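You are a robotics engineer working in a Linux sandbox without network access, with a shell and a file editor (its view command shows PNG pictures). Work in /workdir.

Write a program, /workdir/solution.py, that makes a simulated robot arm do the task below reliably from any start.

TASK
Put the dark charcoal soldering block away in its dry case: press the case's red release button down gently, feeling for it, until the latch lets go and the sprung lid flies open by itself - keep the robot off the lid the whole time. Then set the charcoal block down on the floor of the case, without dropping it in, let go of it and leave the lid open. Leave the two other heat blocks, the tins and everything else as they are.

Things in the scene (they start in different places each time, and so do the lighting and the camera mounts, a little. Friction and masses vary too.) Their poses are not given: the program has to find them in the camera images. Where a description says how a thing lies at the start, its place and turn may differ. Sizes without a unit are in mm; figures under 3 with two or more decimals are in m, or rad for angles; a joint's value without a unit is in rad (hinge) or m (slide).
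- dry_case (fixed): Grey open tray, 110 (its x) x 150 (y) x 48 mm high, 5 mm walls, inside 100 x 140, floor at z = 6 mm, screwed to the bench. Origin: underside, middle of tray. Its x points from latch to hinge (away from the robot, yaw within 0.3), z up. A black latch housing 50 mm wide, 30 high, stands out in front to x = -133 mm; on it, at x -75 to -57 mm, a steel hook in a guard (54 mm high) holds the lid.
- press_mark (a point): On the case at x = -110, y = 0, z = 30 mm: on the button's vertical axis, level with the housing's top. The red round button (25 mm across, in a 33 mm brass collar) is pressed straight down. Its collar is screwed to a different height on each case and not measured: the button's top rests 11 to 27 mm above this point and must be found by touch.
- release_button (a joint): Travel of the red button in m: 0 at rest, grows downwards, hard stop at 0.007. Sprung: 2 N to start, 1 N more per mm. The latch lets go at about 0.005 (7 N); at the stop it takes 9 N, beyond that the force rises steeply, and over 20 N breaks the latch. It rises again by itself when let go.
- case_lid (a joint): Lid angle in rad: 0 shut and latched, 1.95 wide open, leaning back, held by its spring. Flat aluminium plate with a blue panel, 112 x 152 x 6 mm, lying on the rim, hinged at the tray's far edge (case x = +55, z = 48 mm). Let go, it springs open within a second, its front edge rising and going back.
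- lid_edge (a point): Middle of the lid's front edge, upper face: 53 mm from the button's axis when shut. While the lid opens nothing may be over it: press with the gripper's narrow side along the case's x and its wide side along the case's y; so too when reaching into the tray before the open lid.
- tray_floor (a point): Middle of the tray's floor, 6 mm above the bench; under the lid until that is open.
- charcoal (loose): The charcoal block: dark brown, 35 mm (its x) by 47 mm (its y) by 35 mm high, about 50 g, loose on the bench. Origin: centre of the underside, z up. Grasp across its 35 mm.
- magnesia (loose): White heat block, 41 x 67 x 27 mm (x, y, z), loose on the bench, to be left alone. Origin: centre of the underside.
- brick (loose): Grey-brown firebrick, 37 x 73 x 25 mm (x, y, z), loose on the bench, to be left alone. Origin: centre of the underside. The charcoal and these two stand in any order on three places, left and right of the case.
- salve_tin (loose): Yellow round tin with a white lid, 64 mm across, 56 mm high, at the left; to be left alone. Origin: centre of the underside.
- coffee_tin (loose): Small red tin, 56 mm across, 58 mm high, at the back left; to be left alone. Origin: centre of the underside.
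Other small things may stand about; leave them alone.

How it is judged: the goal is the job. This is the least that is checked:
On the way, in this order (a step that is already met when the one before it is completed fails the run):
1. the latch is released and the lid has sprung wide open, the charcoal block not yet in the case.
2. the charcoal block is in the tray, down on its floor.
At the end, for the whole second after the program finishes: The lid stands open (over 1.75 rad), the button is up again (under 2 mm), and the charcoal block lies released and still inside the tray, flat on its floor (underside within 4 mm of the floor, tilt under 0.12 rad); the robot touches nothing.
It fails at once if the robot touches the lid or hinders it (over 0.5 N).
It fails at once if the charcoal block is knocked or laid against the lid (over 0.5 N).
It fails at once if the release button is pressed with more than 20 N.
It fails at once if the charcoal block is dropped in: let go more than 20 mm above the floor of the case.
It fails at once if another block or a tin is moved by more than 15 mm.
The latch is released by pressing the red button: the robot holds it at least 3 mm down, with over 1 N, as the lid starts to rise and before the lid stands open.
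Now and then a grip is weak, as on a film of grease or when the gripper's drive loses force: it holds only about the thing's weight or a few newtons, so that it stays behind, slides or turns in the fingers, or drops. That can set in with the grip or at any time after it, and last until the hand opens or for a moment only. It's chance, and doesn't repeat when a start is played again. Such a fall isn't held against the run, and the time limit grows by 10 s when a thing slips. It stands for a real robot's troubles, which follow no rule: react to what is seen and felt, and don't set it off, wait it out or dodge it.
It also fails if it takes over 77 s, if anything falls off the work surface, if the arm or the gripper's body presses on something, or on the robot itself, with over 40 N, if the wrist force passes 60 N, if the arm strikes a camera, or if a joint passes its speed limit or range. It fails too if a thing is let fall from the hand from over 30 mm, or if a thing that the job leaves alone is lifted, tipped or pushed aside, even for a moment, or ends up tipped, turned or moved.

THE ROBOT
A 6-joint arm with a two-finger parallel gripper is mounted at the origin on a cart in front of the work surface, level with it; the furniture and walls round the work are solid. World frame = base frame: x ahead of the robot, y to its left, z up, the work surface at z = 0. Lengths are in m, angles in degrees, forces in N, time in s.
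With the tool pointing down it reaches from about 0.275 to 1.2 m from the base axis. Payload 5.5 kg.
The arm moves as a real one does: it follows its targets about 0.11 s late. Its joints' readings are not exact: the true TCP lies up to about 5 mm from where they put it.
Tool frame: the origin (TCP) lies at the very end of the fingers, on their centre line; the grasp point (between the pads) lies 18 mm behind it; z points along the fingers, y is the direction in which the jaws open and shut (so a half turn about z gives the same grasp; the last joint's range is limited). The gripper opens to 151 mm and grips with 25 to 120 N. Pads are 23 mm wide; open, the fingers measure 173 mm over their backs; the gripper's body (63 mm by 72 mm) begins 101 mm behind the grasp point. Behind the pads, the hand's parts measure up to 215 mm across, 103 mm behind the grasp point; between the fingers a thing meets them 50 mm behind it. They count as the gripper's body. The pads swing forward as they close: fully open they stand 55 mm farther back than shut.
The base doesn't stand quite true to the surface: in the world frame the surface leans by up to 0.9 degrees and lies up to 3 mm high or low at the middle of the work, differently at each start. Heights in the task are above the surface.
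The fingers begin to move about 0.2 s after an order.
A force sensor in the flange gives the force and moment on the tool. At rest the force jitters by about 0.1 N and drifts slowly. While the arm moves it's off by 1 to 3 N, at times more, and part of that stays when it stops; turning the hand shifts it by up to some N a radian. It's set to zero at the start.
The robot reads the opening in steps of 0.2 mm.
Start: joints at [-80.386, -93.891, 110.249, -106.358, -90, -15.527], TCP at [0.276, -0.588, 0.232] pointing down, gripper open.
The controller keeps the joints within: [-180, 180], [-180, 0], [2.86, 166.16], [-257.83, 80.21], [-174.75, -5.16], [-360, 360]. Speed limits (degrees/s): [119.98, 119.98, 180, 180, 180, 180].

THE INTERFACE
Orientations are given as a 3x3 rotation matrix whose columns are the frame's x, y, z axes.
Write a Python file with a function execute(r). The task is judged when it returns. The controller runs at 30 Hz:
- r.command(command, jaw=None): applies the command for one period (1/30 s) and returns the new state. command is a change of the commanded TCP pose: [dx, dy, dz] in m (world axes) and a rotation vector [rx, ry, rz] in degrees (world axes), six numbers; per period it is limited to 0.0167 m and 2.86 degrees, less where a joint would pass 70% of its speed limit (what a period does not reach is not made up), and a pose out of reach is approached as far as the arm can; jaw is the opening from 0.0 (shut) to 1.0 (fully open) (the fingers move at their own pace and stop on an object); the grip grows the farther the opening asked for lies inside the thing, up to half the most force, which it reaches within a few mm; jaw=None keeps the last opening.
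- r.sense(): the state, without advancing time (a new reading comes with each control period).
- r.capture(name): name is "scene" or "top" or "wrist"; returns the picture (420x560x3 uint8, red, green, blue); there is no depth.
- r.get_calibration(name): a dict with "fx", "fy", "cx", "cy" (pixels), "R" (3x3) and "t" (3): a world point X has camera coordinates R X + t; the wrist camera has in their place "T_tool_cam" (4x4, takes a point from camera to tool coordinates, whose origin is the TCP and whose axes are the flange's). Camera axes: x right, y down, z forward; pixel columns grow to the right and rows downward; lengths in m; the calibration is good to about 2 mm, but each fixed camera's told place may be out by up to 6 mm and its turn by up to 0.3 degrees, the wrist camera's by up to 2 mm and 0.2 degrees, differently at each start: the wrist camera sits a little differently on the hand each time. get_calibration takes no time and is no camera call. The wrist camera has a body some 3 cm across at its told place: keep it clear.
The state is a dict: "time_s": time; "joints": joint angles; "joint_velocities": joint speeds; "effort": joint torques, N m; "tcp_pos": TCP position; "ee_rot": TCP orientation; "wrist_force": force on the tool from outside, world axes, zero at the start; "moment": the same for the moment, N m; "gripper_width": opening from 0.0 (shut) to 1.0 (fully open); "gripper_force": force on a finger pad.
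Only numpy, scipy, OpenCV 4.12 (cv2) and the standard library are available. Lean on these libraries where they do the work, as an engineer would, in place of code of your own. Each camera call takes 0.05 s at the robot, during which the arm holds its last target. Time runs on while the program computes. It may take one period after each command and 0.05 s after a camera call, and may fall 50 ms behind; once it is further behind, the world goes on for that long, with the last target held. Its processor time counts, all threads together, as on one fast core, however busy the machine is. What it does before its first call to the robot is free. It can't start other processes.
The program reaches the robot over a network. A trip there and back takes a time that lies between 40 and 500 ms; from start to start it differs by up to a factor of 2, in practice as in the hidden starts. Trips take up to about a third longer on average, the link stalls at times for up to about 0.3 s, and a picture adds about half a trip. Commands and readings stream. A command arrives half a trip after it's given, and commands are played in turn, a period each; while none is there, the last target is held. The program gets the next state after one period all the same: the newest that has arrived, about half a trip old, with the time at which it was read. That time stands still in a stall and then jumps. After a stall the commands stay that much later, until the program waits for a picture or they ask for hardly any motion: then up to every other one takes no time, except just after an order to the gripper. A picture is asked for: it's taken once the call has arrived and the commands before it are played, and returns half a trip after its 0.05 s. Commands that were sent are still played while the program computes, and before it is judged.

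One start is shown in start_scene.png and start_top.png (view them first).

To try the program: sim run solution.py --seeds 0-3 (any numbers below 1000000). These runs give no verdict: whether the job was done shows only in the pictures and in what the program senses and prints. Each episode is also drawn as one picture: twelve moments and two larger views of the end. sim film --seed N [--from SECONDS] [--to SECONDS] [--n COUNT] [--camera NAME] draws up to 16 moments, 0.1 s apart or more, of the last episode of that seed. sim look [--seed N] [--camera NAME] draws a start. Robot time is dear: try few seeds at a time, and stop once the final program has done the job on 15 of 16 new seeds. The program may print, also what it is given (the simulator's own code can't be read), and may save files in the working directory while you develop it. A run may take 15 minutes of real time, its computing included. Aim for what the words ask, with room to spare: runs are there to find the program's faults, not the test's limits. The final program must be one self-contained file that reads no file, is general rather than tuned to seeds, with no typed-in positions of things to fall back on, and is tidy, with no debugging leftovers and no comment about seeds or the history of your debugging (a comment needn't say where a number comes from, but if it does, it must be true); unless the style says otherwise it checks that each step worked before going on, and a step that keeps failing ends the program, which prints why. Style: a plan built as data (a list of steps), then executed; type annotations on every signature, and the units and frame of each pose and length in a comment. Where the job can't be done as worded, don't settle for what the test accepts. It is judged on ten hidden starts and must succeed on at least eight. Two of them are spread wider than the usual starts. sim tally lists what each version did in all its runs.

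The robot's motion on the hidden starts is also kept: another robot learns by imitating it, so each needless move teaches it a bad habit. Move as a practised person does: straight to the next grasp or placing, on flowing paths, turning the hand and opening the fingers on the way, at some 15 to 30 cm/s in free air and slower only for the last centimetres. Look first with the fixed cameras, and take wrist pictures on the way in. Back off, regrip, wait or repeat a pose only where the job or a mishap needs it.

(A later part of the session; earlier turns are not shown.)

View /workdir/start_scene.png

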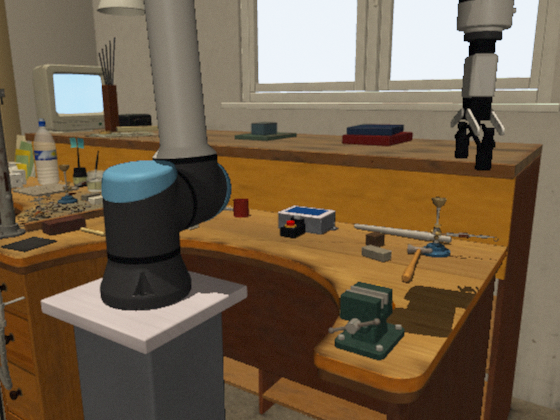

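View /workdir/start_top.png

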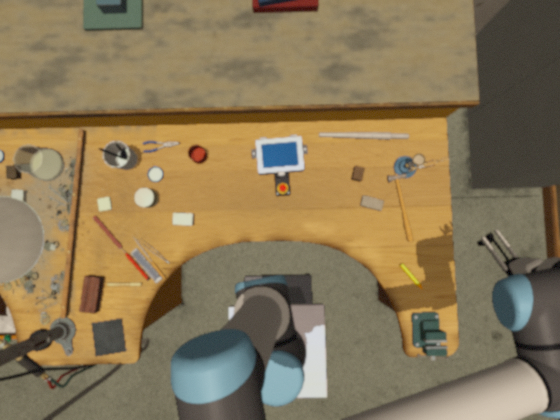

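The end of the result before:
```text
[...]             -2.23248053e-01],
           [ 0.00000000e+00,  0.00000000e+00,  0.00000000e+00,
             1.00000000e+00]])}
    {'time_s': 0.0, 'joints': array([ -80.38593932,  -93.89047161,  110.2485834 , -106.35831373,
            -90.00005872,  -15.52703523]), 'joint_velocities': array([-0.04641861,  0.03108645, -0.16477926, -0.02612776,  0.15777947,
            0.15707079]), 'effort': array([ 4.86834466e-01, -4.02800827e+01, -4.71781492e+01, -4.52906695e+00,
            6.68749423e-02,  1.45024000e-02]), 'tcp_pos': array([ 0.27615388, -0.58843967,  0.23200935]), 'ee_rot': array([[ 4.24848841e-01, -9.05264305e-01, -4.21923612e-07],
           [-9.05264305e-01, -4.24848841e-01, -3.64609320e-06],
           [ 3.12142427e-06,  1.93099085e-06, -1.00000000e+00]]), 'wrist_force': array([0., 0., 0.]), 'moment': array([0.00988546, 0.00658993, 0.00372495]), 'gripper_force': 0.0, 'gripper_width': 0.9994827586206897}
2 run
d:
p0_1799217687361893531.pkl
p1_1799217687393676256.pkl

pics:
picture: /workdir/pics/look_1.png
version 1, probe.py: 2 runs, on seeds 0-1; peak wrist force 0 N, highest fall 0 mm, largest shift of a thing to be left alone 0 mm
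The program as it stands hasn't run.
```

```bash
cd /workdir; for s in 3 4 5 6 7 8 9 10 11 12 13 14; do sim look --seed $s --camera top; done; ls pics; python3 -c "
import cv2;print(cv2.imread('pics/look_1.png').shape)"
```

View /workdir/pics/look_1.png

```text
picture: /workdir/pics/look_2.png
picture: /workdir/pics/look_3.png
picture: /workdir/pics/look_4.png
picture: /workdir/pics/look_5.png
picture: /workdir/pics/look_6.png
picture: /workdir/pics/look_7.png
picture: /workdir/pics/look_8.png
picture: /workdir/pics/look_9.png
picture: /workdir/pics/look_10.png
picture: /workdir/pics/look_11.png
picture: /workdir/pics/look_12.png
picture: /workdir/pics/look_13.png
look_1.png
look_10.png
look_11.png
look_12.png
look_13.png
look_2.png
look_3.png
look_4.png
look_5.png
look_6.png
look_7.png
look_8.png
look_9.png
(420, 560, 3)
```

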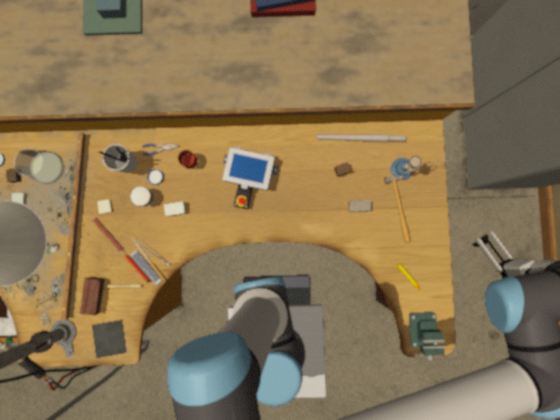

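```bash
cd /workdir; python3 -c "
import cv2,numpy as np
ims=[cv2.resize(cv2.imread(f'pics/look_{i}.png')[100:260,110:450],None,fx=2,fy=2,interpolation=cv2.INTER_CUBIC) for i in range(2,14)]
cv2.imwrite('m.png',np.vstack([np.hstack(ims[i:i+3]) for i in range(0,12,3)]))
import pickle,glob
o=pickle.load(open(sorted(glob.glob('d/p0*'))[0],'rb'))
cv2.imwrite('w.png',np.hstack([o['wrist'],o['scene']])[...,::-1])"
```

View /workdir/m.png

View /workdir/w.png

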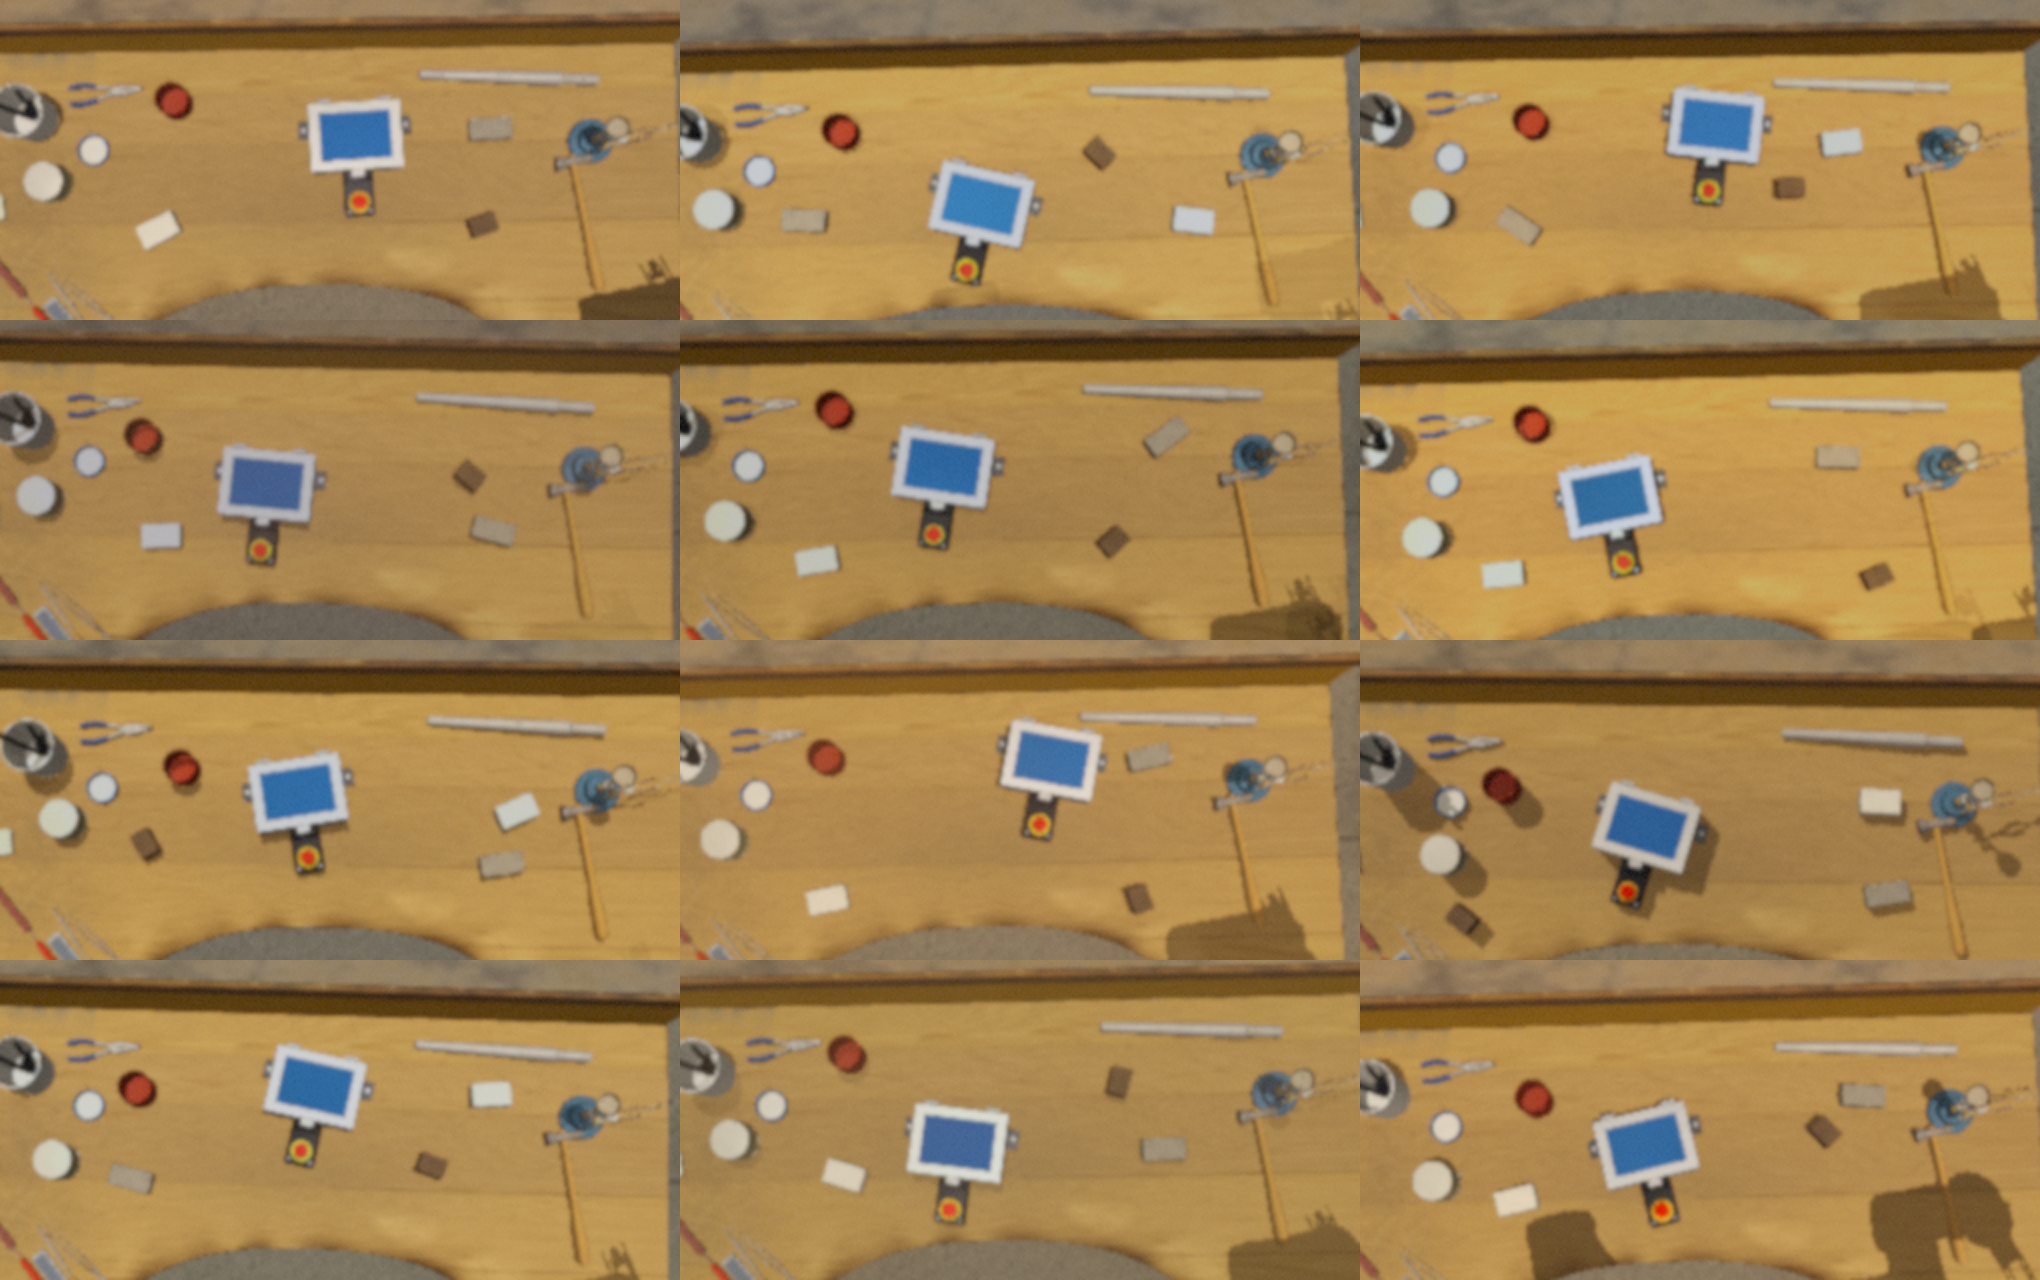

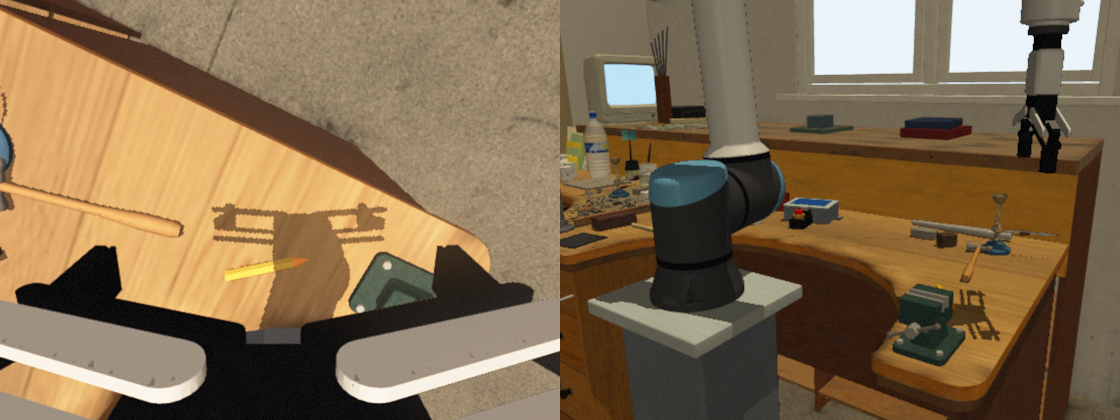

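```bash
cd /workdir; cat > g.py <<'E'
import cv2,numpy as np,pickle,glob
o=pickle.load(open(sorted(glob.glob('d/p0*'))[0],'rb'))
up=lambda a:cv2.resize(a,None,fx=3,fy=3,interpolation=cv2.INTER_CUBIC)
cv2.imwrite('w.png',np.vstack([up(o['top'][60:300,100:520]),up(o['scene'][100:300,140:560])])[...,::-1])
E
python3 g.py
```

View /workdir/w.png

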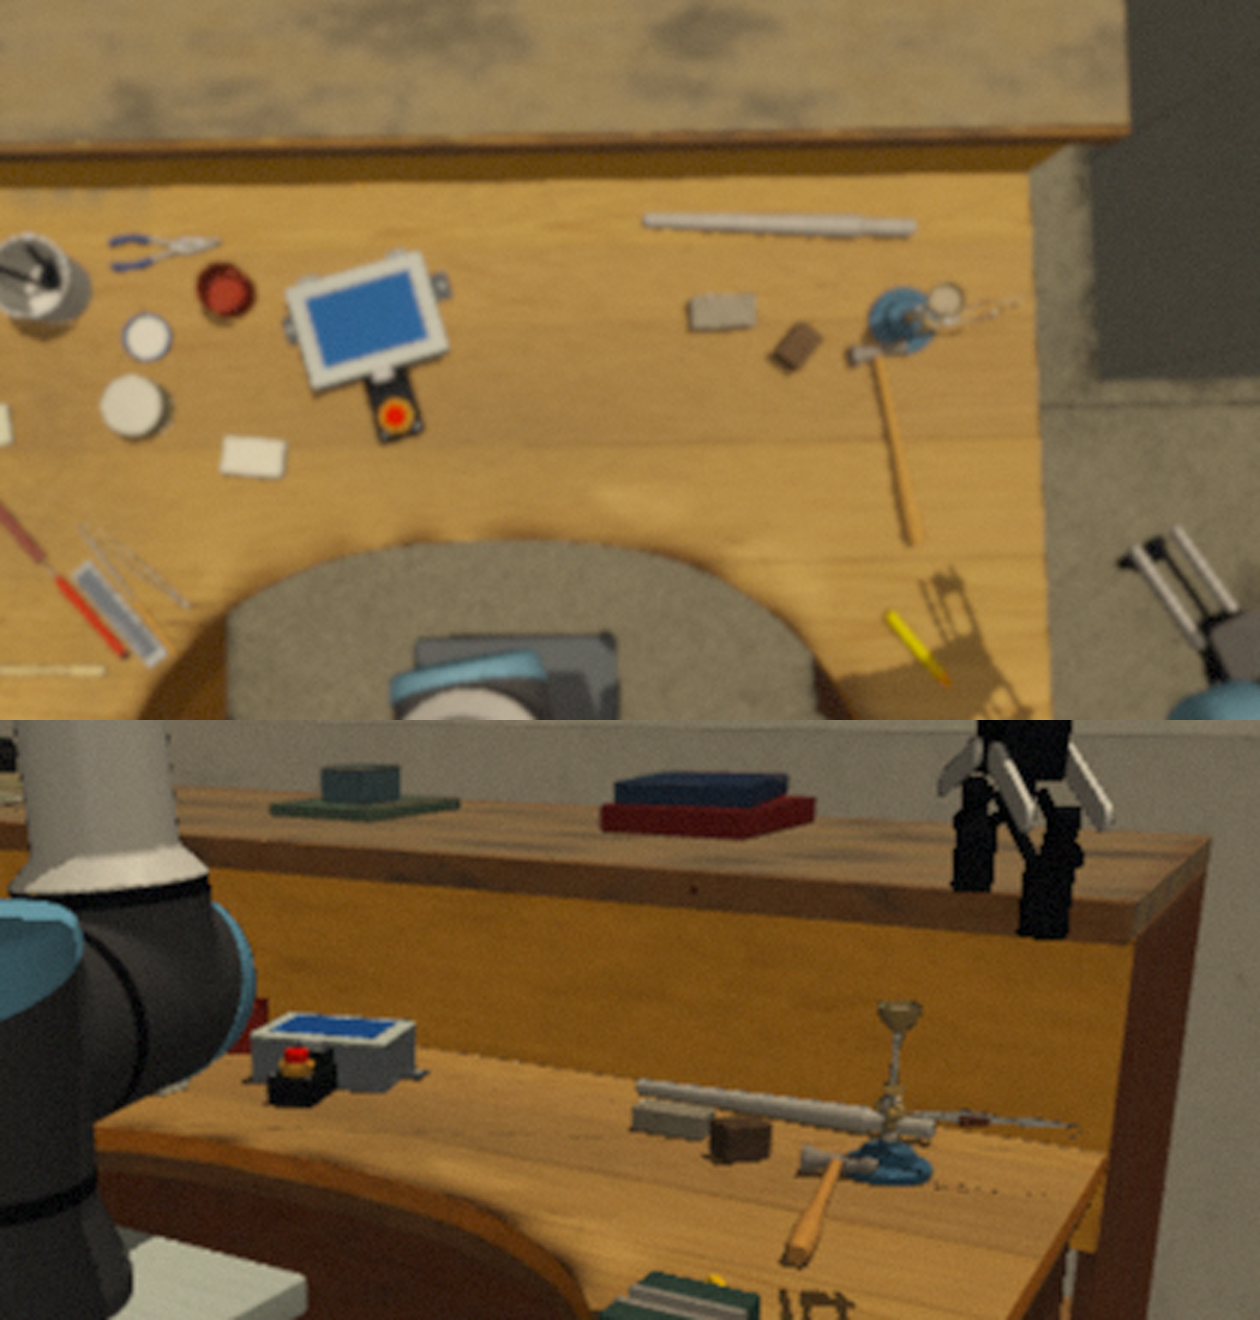

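```bash
cd /workdir; cat >> g.py <<'E'
def P(c): return np.array([[c['fx'],0,c['cx']],[0,c['fy'],c['cy']],[0,0,1]])@np.c_[c['R'],c['t']]
def tri(a,b):
    a=np.array([a[0]/3+100-.33,a[1]/3+60-.33]);b=np.array([b[0]/3+140-.33,(b[1]-720)/3+100-.33])
    X=cv2.triangulatePoints(P(o['top_cal']),P(o['scene_cal']),a,b).ravel();return (X[:3]/X[3]).round(3)
print('shelf',tri((1130,127),(1135,905)))
print('stand',tri((945,298),(899,1005)))
print('button',tri((395,415),(297,1052)))
print('char',tri((798,346),(741,1121)))
print('lid',tri((367,319),(334,1027)))
print('benchcorner',tri((1030,172),(1105,1160)))
E
python3 g.py
```

```text
shelf [ 0.753 -0.598  0.222]
stand [ 0.605 -0.444  0.146]
button [0.504 0.122 0.053]
char [ 0.573 -0.321  0.032]
lid [0.608 0.151 0.054]
benchcorner [ 0.77  -0.598 -0.013]
```

```bash
cd /workdir; mkdir -p tops; for s in $(seq 15 74); do p=$(sim look --seed $s --camera top | awk '{print $2}'); cp $p tops/s$s.png; done; for i in $(seq 1 13); do cp pics/look_$i.png tops/s$((i+1)).png; done; python3 -c "
import cv2,numpy as np
ims=[cv2.imread(f'tops/s{i}.png')[105:255,110:450] for i in range(15,75)]
cv2.imwrite('m.png',np.vstack([np.hstack(ims[i:i+6]) for i in range(0,60,6)]))
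"; sim tally
```

View /workdir/m.png

```text
version 1, probe.py: 2 runs, on seeds 0-1; peak wrist force 0 N, highest fall 0 mm, largest shift of a thing to be left alone 0 mm
The program as it stands hasn't run.
```

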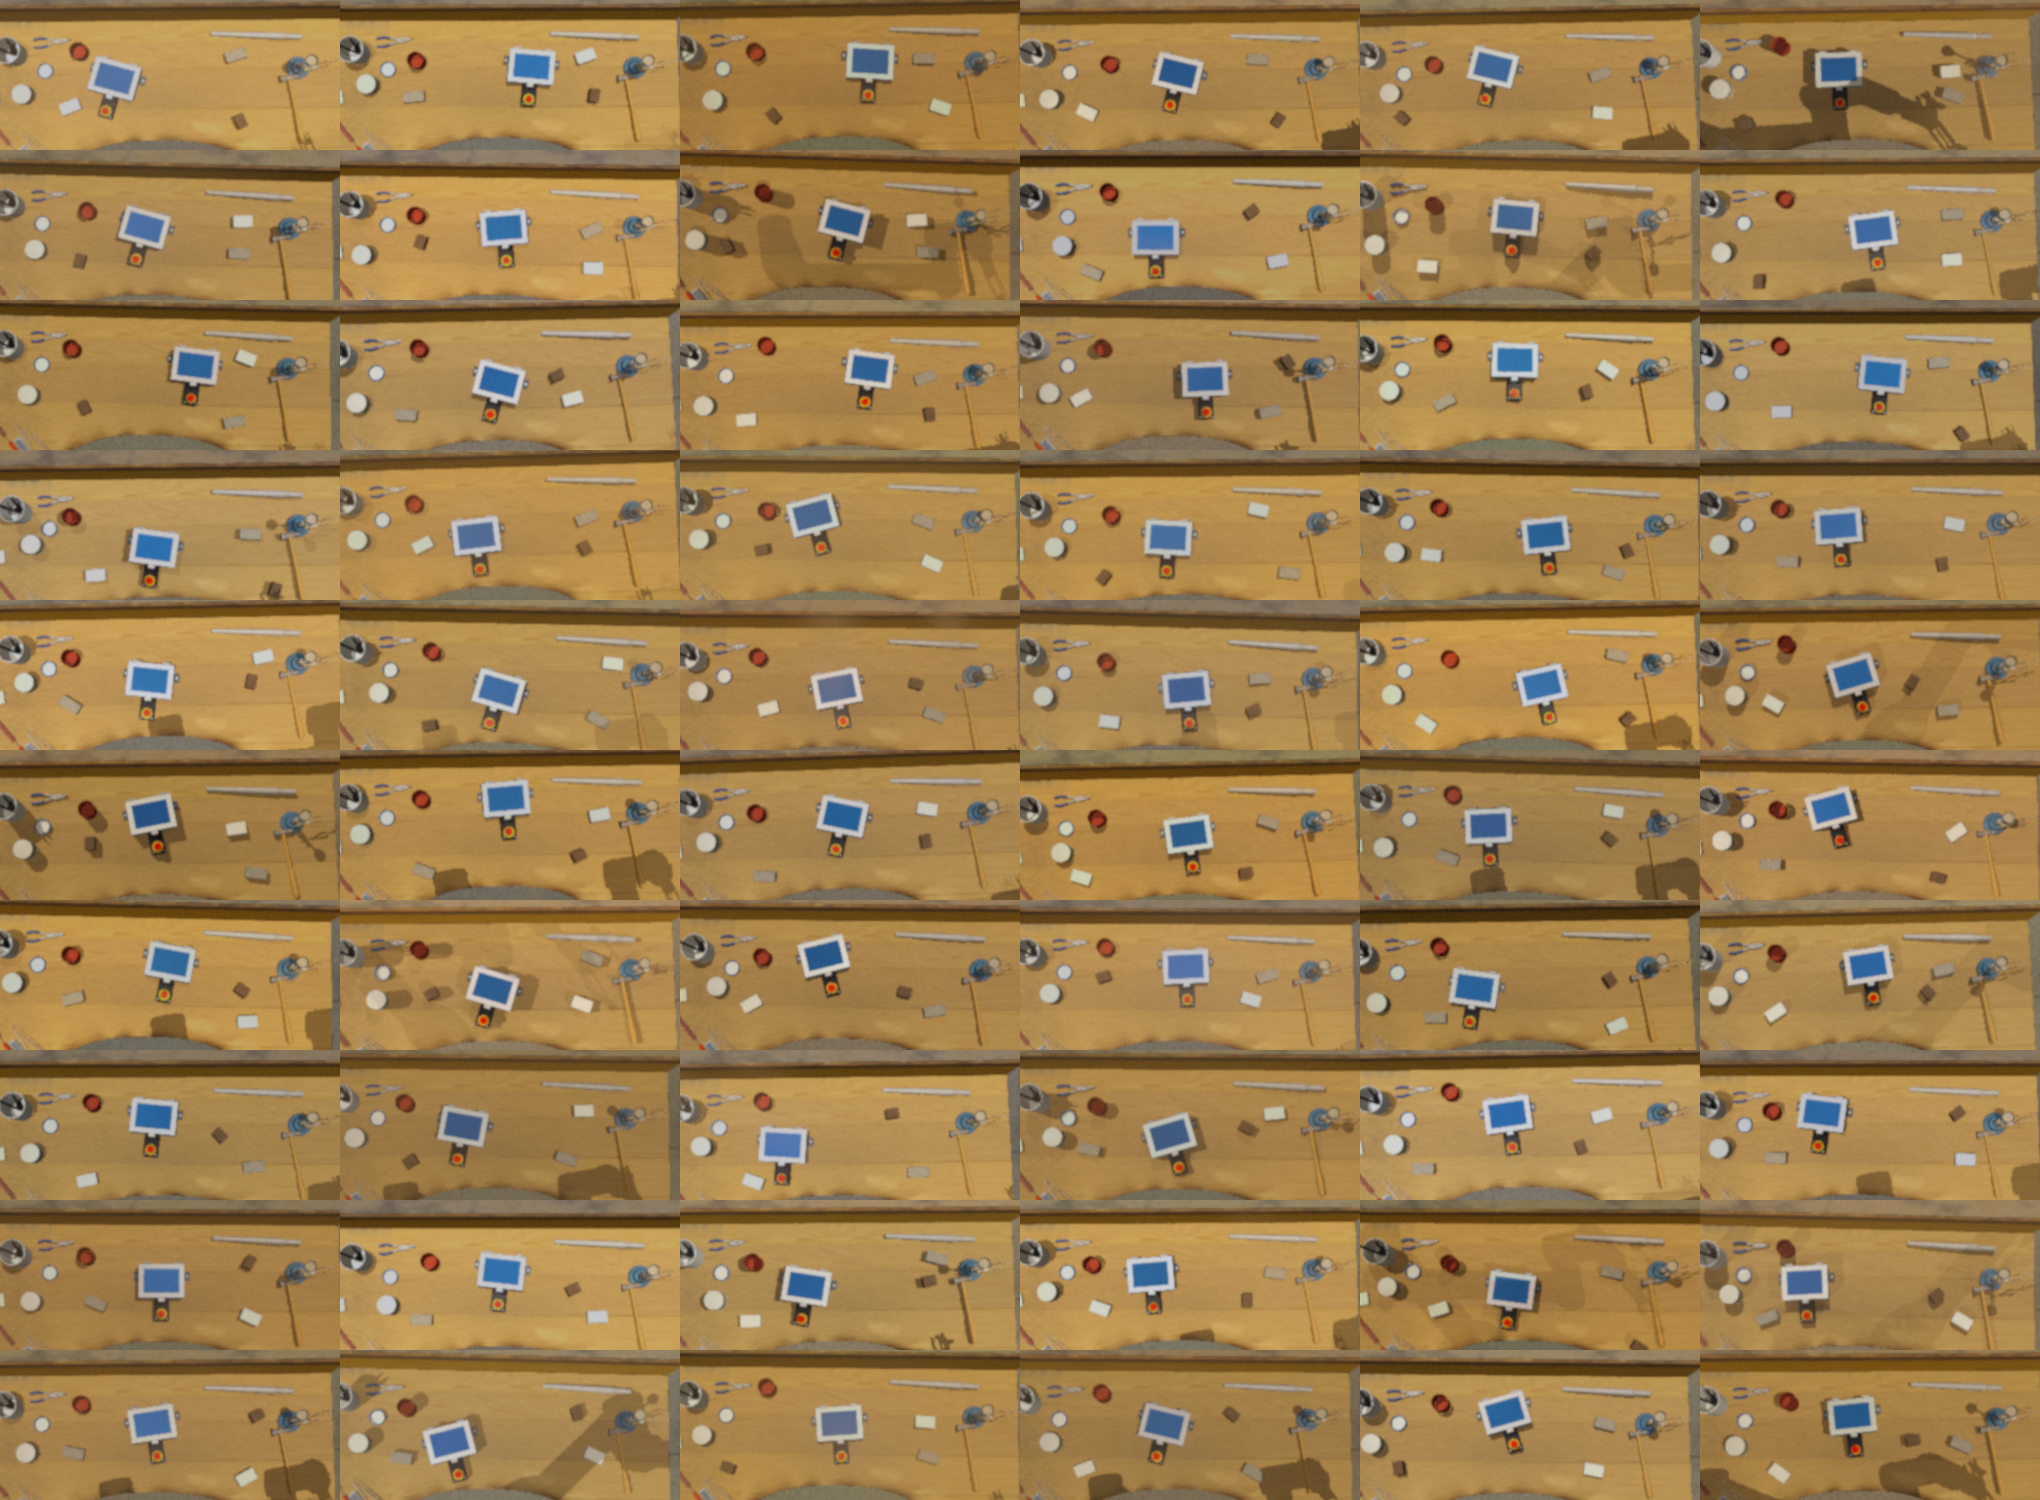

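```bash
cd /workdir; cat > c.py <<'E'
import cv2,numpy as np
rows=[]
for i in (20,23,25,30,41,44,52,67,70,71):
    a=cv2.imread(f'tops/s{i}.png')[105:265,60:470]
    f=np.log(cv2.GaussianBlur(a.astype(np.float32),(0,0),1.0)+2)
    B,G,R=cv2.split(f)
    rg=R-G;gb=G-B
    rg-=np.median(rg);gb-=np.median(gb)
    v=lambda x,s:cv2.cvtColor(np.clip(128+x*s,0,255).astype(np.uint8),cv2.COLOR_GRAY2BGR)
    rows.append(np.hstack([a,v(rg,600),v(gb,250),v(rg-0.35*gb,500)]))
cv2.imwrite('m.png',np.vstack(rows))
E
python3 c.py
```

View /workdir/m.png

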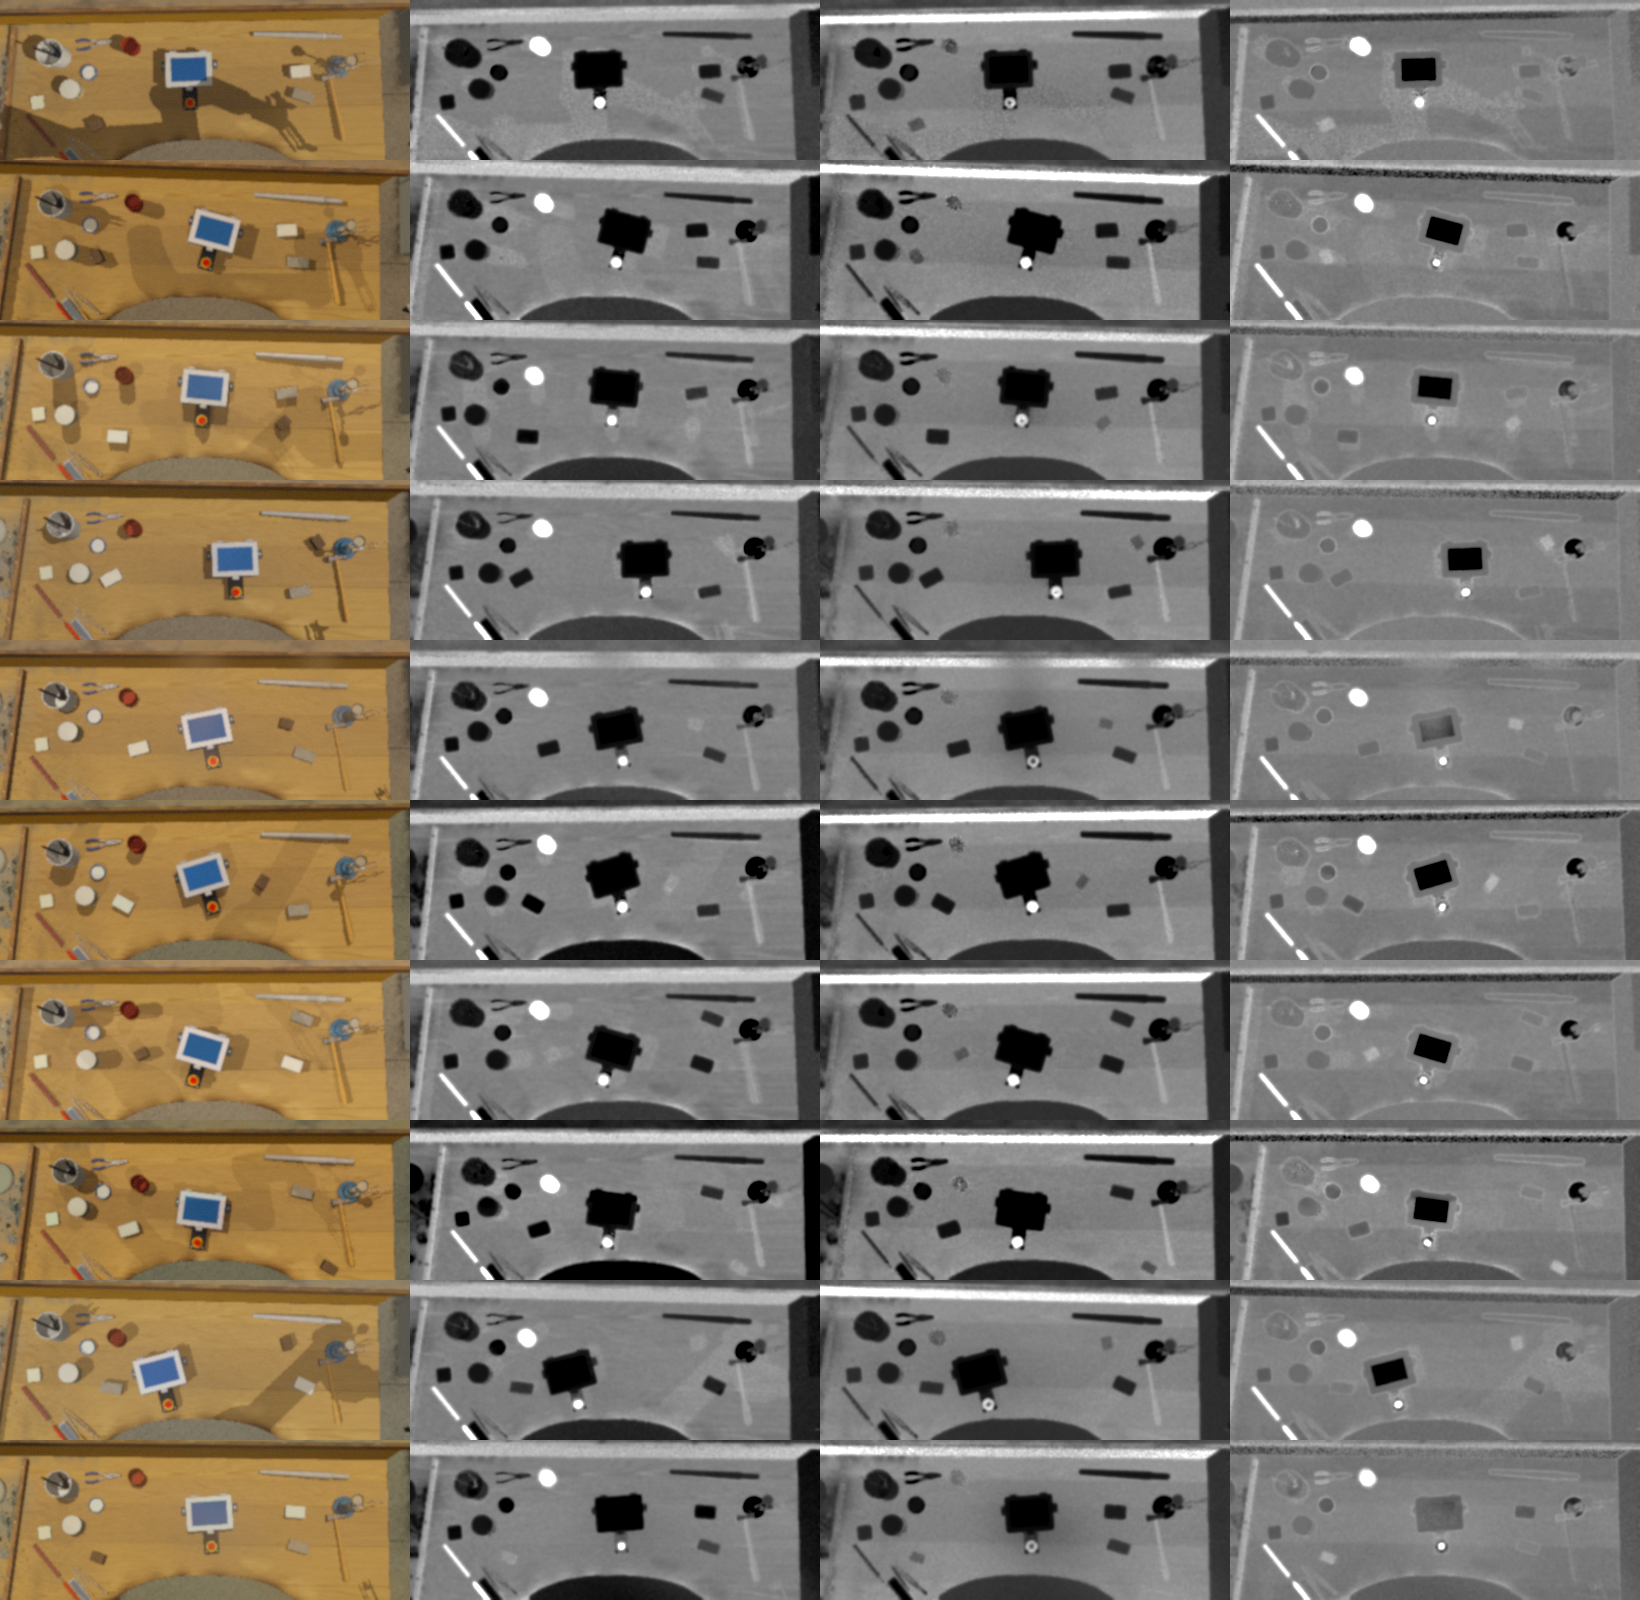

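```bash
cd /workdir; cat > vis0.py <<'E'
import cv2,numpy as np
class View:
    def __init__(s,img,cal,state=None):
        s.img=img; s.K=np.array([[cal['fx'],0,cal['cx']],[0,cal['fy'],cal['cy']],[0,0,1.]])
        if 'R' in cal: s.R,s.t=cal['R'],cal['t']
        else:
            T=np.eye(4);T[:3,:3]=state['ee_rot'];T[:3,3]=state['tcp_pos']
            T=np.linalg.inv(T@cal['T_tool_cam']); s.R,s.t=T[:3,:3],T[:3,3]
        s.eye=-s.R.T@s.t
    def project(s,X):
        p=(np.asarray(X)@s.R.T+s.t)@s.K.T; return p[...,:2]/p[...,2:]
    def plane(s,uv,z):
        uv=np.asarray(uv,float); d=np.concatenate([uv,np.ones(uv.shape[:-1]+(1,))],-1)@np.linalg.inv(s.K).T@s.R
        return s.eye+d*((z-s.eye[2])/d[...,2:])
def blobs(v,mask,z,minpx=12):
    out=[]
    for c in cv2.findContours(mask.astype(np.uint8),cv2.RETR_LIST,cv2.CHAIN_APPROX_SIMPLE)[0]:
        if cv2.contourArea(c)<minpx: continue
        p=v.plane(c[:,0],z)[:,:2].astype(np.float32)*1000
        (x,y),(a,b),ang=cv2.minAreaRect(p)
        if a>b: a,b,ang=b,a,ang+90
        out.append((np.array([x,y])/1000,a/1000,b/1000,np.radians(ang),cv2.contourArea(p)/max(a*b,1)))
    return out
def chroma(img,s=1.0):
    f=np.log(cv2.GaussianBlur(img.astype(np.float32),(0,0),s)+2)
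    return f[...,0]-f[...,1],f[...,1]-f[...,2],f[...,1]
def find_case(v):
    rg,gb,l=chroma(v.img,0.7)
    best=None
    reds=[b for b in blobs(v,rg>0.6,0.049) if 0.012<b[1] and b[2]<0.04]
    for p in blobs(v,(gb<-0.08)&(rg-gb*0.3<0.12)&(gb+rg<-0.15),0.054,200):
        for b in reds:
            d=p[0]-b[0]
            cost=abs(np.linalg.norm(d)-0.11)+abs(p[1]-.07)+abs(p[2]-.11)
            if best is None or cost<best[0]: best=(cost,p,b,np.arctan2(d[1],d[0]))
    return best
def find_block(v,near):
    rg,gb,l=chroma(v.img,1.0)
    g=np.stack(np.meshgrid(np.linspace(-.12,.12,25),np.linspace(-.4,.4,60)),-1).reshape(-1,2)+near
    uv=v.project(np.c_[g,np.zeros(len(g))]).round().astype(int)
    w=[np.median(c[uv[:,1],uv[:,0]]) for c in (rg,gb,l)]
    rg=rg-w[0];gb=gb-w[1];l=l-w[2]
    m=((gb<-0.05)&(rg>0.15*gb-0.0)&(rg<0.2)&(l<-0.25)).astype(np.uint8)
    m=cv2.morphologyEx(m,cv2.MORPH_OPEN,np.ones((3,3)))
    out=[]
    for b in blobs(v,m,0.035,20):
        if np.linalg.norm(b[0]-near)<0.65 and np.linalg.norm(b[0]-near)>0.09:
            out.append((abs(b[1]-.035)+abs(b[2]-.047)+0.03*(1-b[4]),b))
    out.sort(key=lambda x:x[0]); return out,m
if __name__=='__main__':
    import pickle,glob
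    cal=pickle.load(open(sorted(glob.glob('d/p0*'))[0],'rb'))['top_cal']
    ims=[]
    for i in range(2,75):
        v=View(cv2.imread(f'tops/s{i}.png')[...,::-1].copy(),cal)
        c=find_case(v); o,m=find_block(v,c[1][0])
        print(i,round(c[0],3),c[1][0].round(3),round(c[1][1],3),round(c[1][2],3),round(c[3],2),round((c[1][3]-c[3]+1.57)%3.1416-1.57,3),'|',[(round(k,3),b[0].round(2).tolist(),round(b[1],3),round(b[2],3)) for k,b in o[:2]])
E
python3 vis0.py
```

```text
2 0.01 [0.597 0.071] 0.075 0.112 -0.2 -0.031 | [(0.009, [0.59, -0.24], 0.032, 0.048), (0.029, [0.43, 0.64], 0.015, 0.047)]
3 0.015 [ 0.597 -0.056] 0.077 0.115 0.04 0.008 | [(0.012, [0.45, -0.26], 0.032, 0.044), (0.029, [0.17, -0.35], 0.021, 0.045)]
4 0.024 [0.488 0.033] 0.083 0.121 -0.24 -0.007 | [(0.012, [0.57, -0.16], 0.033, 0.044), (0.047, [0.56, 0.65], 0.031, 0.076)]
5 0.024 [ 0.614 -0.057] 0.081 0.118 -0.13 -0.0 | [(0.011, [0.51, -0.18], 0.03, 0.043), (0.067, [0.77, -0.64], 0.013, 0.08)]
6 0.015 [0.554 0.089] 0.078 0.116 -0.12 -0.002 | [(0.018, [0.56, -0.24], 0.03, 0.037), (0.028, [0.16, -0.33], 0.017, 0.047)]
7 0.022 [0.581 0.094] 0.082 0.12 -0.16 -0.003 | [(0.012, [0.46, -0.18], 0.032, 0.042), (0.023, [0.61, 0.68], 0.026, 0.046)]
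8 0.025 [0.533 0.116] 0.082 0.12 0.18 -0.009 | [(0.015, [0.4, -0.32], 0.03, 0.043), (0.031, [0.63, 0.63], 0.016, 0.04)]
9 0.019 [0.572 0.038] 0.079 0.116 0.14 -0.006 | [(0.009, [0.49, 0.29], 0.033, 0.046), (0.043, [0.78, -0.09], 0.01, 0.036)]
10 0.011 [ 0.622 -0.082] 0.074 0.112 -0.2 -0.008 | [(0.013, [0.39, -0.22], 0.032, 0.042), (0.032, [0.79, -0.2], 0.01, 0.046)]
11 0.014 [0.516 0.057] 0.077 0.115 -0.3 -0.014 | [(0.007, [0.37, 0.36], 0.033, 0.047), (0.042, [0.75, -0.45], 0.01, 0.063)]
12 0.016 [0.613 0.009] 0.078 0.115 -0.24 -0.0 | [(0.01, [0.48, -0.18], 0.034, 0.045), (0.039, [0.61, 0.63], 0.024, 0.064)]
13 0.012 [0.523 0.071] 0.077 0.114 -0.15 0.003 | [(0.013, [0.62, -0.19], 0.03, 0.044), (0.028, [1.13, -0.02], 0.007, 0.047)]
14 0.017 [0.519 0.058] 0.078 0.116 0.21 0.016 | [(0.009, [0.54, -0.23], 0.033, 0.044), (0.028, [0.77, -0.43], 0.01, 0.05)]
15 0.017 [0.55 0.15] 0.079 0.117 -0.29 0.007 | [(0.023, [0.4, -0.26], 0.028, 0.038), (0.029, [0.65, 0.62], 0.015, 0.046)]
16 0.019 [ 0.584 -0.101] 0.079 0.117 -0.1 -0.0 | [(0.009, [0.49, -0.3], 0.034, 0.044), (0.043, [0.8, 0.38], 0.01, 0.056)]
17 0.009 [ 0.601 -0.097] 0.075 0.113 -0.09 0.011 | [(0.014, [0.43, 0.22], 0.03, 0.044), (0.027, [0.18, -0.35], 0.023, 0.043)]
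18 0.009 [0.564 0.009] 0.073 0.111 -0.26 -0.003 | [(0.013, [0.41, -0.31], 0.032, 0.042), (0.03, [0.16, -0.36], 0.029, 0.055)]
19 0.013 [0.586 0.089] 0.076 0.112 -0.28 0.019 | [(0.013, [0.43, 0.39], 0.03, 0.042), (0.04, [0.16, -0.35], 0.018, 0.038)]
20 0.011 [0.578 0.071] 0.076 0.113 0.02 0.001 | [(0.011, [0.4, 0.38], 0.038, 0.05), (0.031, [0.78, -0.42], 0.007, 0.05)]
21 0.013 [0.552 0.052] 0.076 0.113 -0.28 -0.009 | [(0.015, [0.45, 0.27], 0.033, 0.04), (0.034, [0.75, -0.23], 0.01, 0.05)]
22 0.02 [ 0.549 -0.01 ] 0.08 0.117 0.06 -0.0 | [(0.011, [0.51, 0.26], 0.036, 0.043), (0.035, [0.65, 0.6], 0.016, 0.036)]
23 0.008 [ 0.572 -0.012] 0.074 0.111 -0.27 -0.008 | [(0.017, [0.5, 0.37], 0.046, 0.046), (0.032, [0.16, -0.3], 0.019, 0.039)]
24 0.016 [0.519 0.082] 0.078 0.116 -0.02 0.0 | [(0.012, [0.6, -0.23], 0.031, 0.044), (0.038, [0.21, 0.61], 0.016, 0.038)]
25 0.008 [0.583 0.018] 0.074 0.112 -0.12 0.005 | [(0.01, [0.46, -0.24], 0.032, 0.044), (0.021, [0.5, 0.06], 0.039, 0.052)]
26 0.016 [ 0.541 -0.04 ] 0.078 0.116 0.12 -0.018 | [(0.019, [0.38, 0.33], 0.029, 0.036), (0.04, [0.77, -0.23], 0.01, 0.056)]
27 0.012 [ 0.587 -0.113] 0.075 0.113 -0.15 0.012 | [(0.013, [0.46, 0.25], 0.032, 0.042), (0.032, [0.78, -0.24], 0.007, 0.043)]
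28 0.017 [0.536 0.006] 0.079 0.117 -0.28 0.001 | [(0.009, [0.55, -0.18], 0.032, 0.047), (0.031, [0.79, -0.1], 0.007, 0.05)]
29 0.012 [ 0.576 -0.094] 0.076 0.113 -0.15 -0.004 | [(0.013, [0.43, -0.29], 0.033, 0.039), (0.034, [0.76, -0.24], 0.007, 0.053)]
30 0.014 [ 0.542 -0.078] 0.078 0.113 0.01 -0.03 | [(0.008, [0.59, -0.35], 0.036, 0.047), (0.029, [0.78, -0.52], 0.007, 0.047)]
31 0.014 [0.606 0.018] 0.078 0.113 -0.06 0.039 | [(0.011, [0.5, -0.22], 0.036, 0.043), (0.039, [0.78, -0.13], 0.011, 0.04)]
32 0.024 [ 0.56  -0.071] 0.081 0.119 -0.13 0.012 | [(0.015, [0.36, -0.33], 0.031, 0.042), (0.042, [0.77, -0.16], 0.007, 0.033)]
33 0.02 [0.486 0.023] 0.08 0.117 -0.17 0.013 | [(0.015, [0.34, -0.37], 0.032, 0.04), (0.034, [0.76, 0.37], 0.007, 0.053)]
34 0.017 [0.525 0.08 ] 0.079 0.116 0.1 0.003 | [(0.017, [0.48, -0.27], 0.031, 0.039), (0.029, [0.18, -0.35], 0.02, 0.05)]
35 0.012 [0.592 0.091] 0.075 0.114 0.26 -0.012 | [(0.011, [0.48, 0.26], 0.031, 0.046), (0.029, [0.77, 0.06], 0.007, 0.046)]
36 0.015 [0.518 0.041] 0.077 0.116 -0.07 -0.003 | [(0.015, [0.39, 0.25], 0.031, 0.041), (0.037, [0.77, 0.44], 0.01, 0.049)]
37 0.019 [ 0.525 -0.08 ] 0.079 0.117 0.1 -0.007 | [(0.01, [0.47, -0.35], 0.034, 0.043), (0.041, [0.78, 0.36], 0.007, 0.059)]
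38 0.021 [0.556 0.073] 0.08 0.118 0.06 -0.001 | [(0.015, [0.43, -0.26], 0.033, 0.039), (0.031, [0.13, -0.36], 0.019, 0.05)]
39 0.023 [0.542 0.036] 0.081 0.118 -0.12 0.006 | [(0.009, [0.53, -0.3], 0.033, 0.045), (0.032, [0.66, 0.6], 0.016, 0.04)]
40 0.018 [0.508 0.008] 0.079 0.117 -0.3 -0.009 | [(0.013, [0.4, 0.23], 0.032, 0.042), (0.033, [0.56, 0.61], 0.023, 0.039)]
41 0.004 [0.515 0.014] 0.071 0.11 0.17 -0.001 | [(0.012, [0.53, -0.25], 0.031, 0.044), (0.034, [0.76, 0.05], 0.01, 0.053)]
42 0.015 [ 0.51  -0.018] 0.078 0.117 0.08 -0.017 | [(0.01, [0.44, -0.24], 0.032, 0.046), (0.027, [0.11, -0.33], 0.02, 0.049)]
43 0.024 [ 0.525 -0.068] 0.081 0.119 0.21 -0.002 | [(0.013, [0.41, -0.35], 0.034, 0.04), (0.038, [0.78, 0.49], 0.01, 0.039)]
44 0.014 [0.558 0.025] 0.077 0.114 0.27 0.0 | [(0.009, [0.53, -0.17], 0.034, 0.049), (0.032, [0.78, -0.45], 0.007, 0.043)]
45 0.008 [0.594 0.031] 0.075 0.112 0.19 -0.013 | [(0.009, [0.5, 0.23], 0.036, 0.043), (0.031, [0.77, -0.24], 0.013, 0.046)]
46 0.021 [ 0.644 -0.019] 0.08 0.119 0.07 0.003 | [(0.009, [0.46, -0.25], 0.034, 0.044), (0.032, [0.8, 0.07], 0.01, 0.043)]
47 0.018 [ 0.587 -0.007] 0.079 0.117 -0.22 0.002 | [(0.007, [0.5, -0.28], 0.035, 0.046), (0.038, [0.8, -0.34], 0.007, 0.056)]
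48 0.009 [ 0.529 -0.024] 0.075 0.111 0.12 0.005 | [(0.014, [0.4, -0.21], 0.029, 0.043), (0.098, [0.59, 0.62], 0.018, 0.119)]
49 0.018 [0.558 0.104] 0.078 0.116 0.02 0.005 | [(0.012, [0.51, -0.29], 0.033, 0.042), (0.022, [0.12, -0.35], 0.026, 0.047)]
50 0.011 [0.615 0.096] 0.075 0.113 0.26 -0.014 | [(0.012, [0.38, -0.25], 0.033, 0.042), (0.036, [0.36, 0.65], 0.016, 0.043)]
51 0.021 [ 0.6   -0.032] 0.079 0.118 -0.21 0.013 | [(0.008, [0.51, -0.27], 0.036, 0.045), (0.031, [0.8, 0.16], 0.01, 0.046)]
52 0.01 [0.515 0.027] 0.075 0.112 -0.3 -0.009 | [(0.009, [0.5, 0.23], 0.037, 0.044), (0.029, [0.77, -0.51], 0.007, 0.047)]
53 0.009 [0.622 0.054] 0.074 0.112 0.22 0.01 | [(0.007, [0.5, -0.21], 0.036, 0.046), (0.035, [0.14, -0.36], 0.02, 0.054)]
54 0.014 [ 0.586 -0.018] 0.078 0.113 0.03 -0.043 | [(0.015, [0.56, 0.25], 0.03, 0.041), (0.042, [0.78, 0.39], 0.007, 0.033)]
55 0.019 [0.519 0.15 ] 0.08 0.118 -0.17 0.008 | [(0.009, [0.54, -0.29], 0.035, 0.045), (0.028, [0.61, 0.66], 0.018, 0.051)]
56 0.014 [ 0.59  -0.025] 0.077 0.114 0.14 0.002 | [(0.01, [0.5, -0.22], 0.037, 0.044), (0.034, [0.77, -0.42], 0.007, 0.053)]
57 0.019 [0.587 0.022] 0.079 0.117 -0.12 0.006 | [(0.006, [0.52, -0.19], 0.035, 0.046), (0.041, [0.11, -0.37], 0.013, 0.041)]
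58 0.011 [0.556 0.121] 0.075 0.112 -0.2 0.004 | [(0.013, [0.45, 0.3], 0.034, 0.042), (0.034, [0.45, 0.67], 0.014, 0.043)]
59 0.02 [0.497 0.188] 0.079 0.117 -0.06 -0.013 | [(0.017, [0.6, -0.17], 0.03, 0.041), (0.029, [0.16, 0.64], 0.018, 0.045)]
60 0.011 [0.526 0.036] 0.076 0.114 0.27 -0.01 | [(0.009, [0.55, -0.22], 0.034, 0.045), (0.036, [0.78, -0.24], 0.007, 0.04)]
61 0.022 [0.594 0.042] 0.08 0.119 0.12 0.009 | [(0.011, [0.48, -0.2], 0.034, 0.043), (0.031, [0.61, 0.62], 0.019, 0.055)]
62 0.02 [0.6   0.124] 0.08 0.118 -0.16 0.014 | [(0.012, [0.59, -0.32], 0.031, 0.044), (0.032, [0.64, 0.62], 0.02, 0.036)]
63 0.008 [ 0.539 -0.002] 0.074 0.11 -0.03 0.016 | [(0.013, [0.6, -0.29], 0.032, 0.043), (0.033, [0.76, -0.13], 0.013, 0.043)]
64 0.02 [ 0.57  -0.003] 0.08 0.118 -0.13 -0.001 | [(0.011, [0.51, -0.24], 0.031, 0.044), (0.037, [0.58, 0.61], 0.019, 0.06)]
65 0.014 [0.525 0.112] 0.077 0.115 -0.19 0.013 | [(0.007, [0.53, -0.29], 0.033, 0.046), (0.045, [0.77, -0.43], 0.01, 0.066)]
66 0.018 [0.563 0.098] 0.078 0.116 0.07 -0.002 | [(0.013, [0.47, -0.22], 0.03, 0.039), (0.027, [0.56, 0.62], 0.02, 0.046)]
67 0.01 [0.511 0.032] 0.075 0.111 -0.15 0.004 | [(0.01, [0.32, -0.38], 0.031, 0.047), (0.034, [0.36, 0.62], 0.015, 0.044)]
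68 0.01 [0.537 0.182] 0.074 0.112 0.04 -0.01 | [(0.011, [0.49, -0.25], 0.032, 0.046), (0.02, [0.46, 0.14], 0.037, 0.056)]
69 0.013 [0.564 0.027] 0.076 0.113 0.13 0.003 | [(0.01, [0.59, -0.32], 0.032, 0.046), (0.035, [0.76, -0.41], 0.01, 0.053)]
70 0.015 [0.506 0.166] 0.077 0.116 0.26 -0.017 | [(0.014, [0.59, -0.25], 0.033, 0.04), (0.026, [0.63, 0.65], 0.018, 0.045)]
71 0.004 [0.564 0.004] 0.07 0.109 0.04 0.023 | [(0.018, [0.43, 0.37], 0.028, 0.042), (0.039, [0.81, 0.59], 0.007, 0.036)]
72 0.012 [0.562 0.053] 0.075 0.113 -0.27 0.001 | [(0.012, [0.59, -0.17], 0.03, 0.044), (0.038, [0.78, -0.23], 0.011, 0.041)]
73 0.014 [0.6   0.051] 0.076 0.115 0.27 -0.004 | [(0.008, [0.43, 0.4], 0.034, 0.044), (0.036, [0.79, 0.57], 0.013, 0.039)]
74 0.013 [0.589 0.028] 0.076 0.115 0.07 0.018 | [(0.008, [0.51, -0.17], 0.037, 0.047), (0.03, [0.78, -0.45], 0.01, 0.05)]
```

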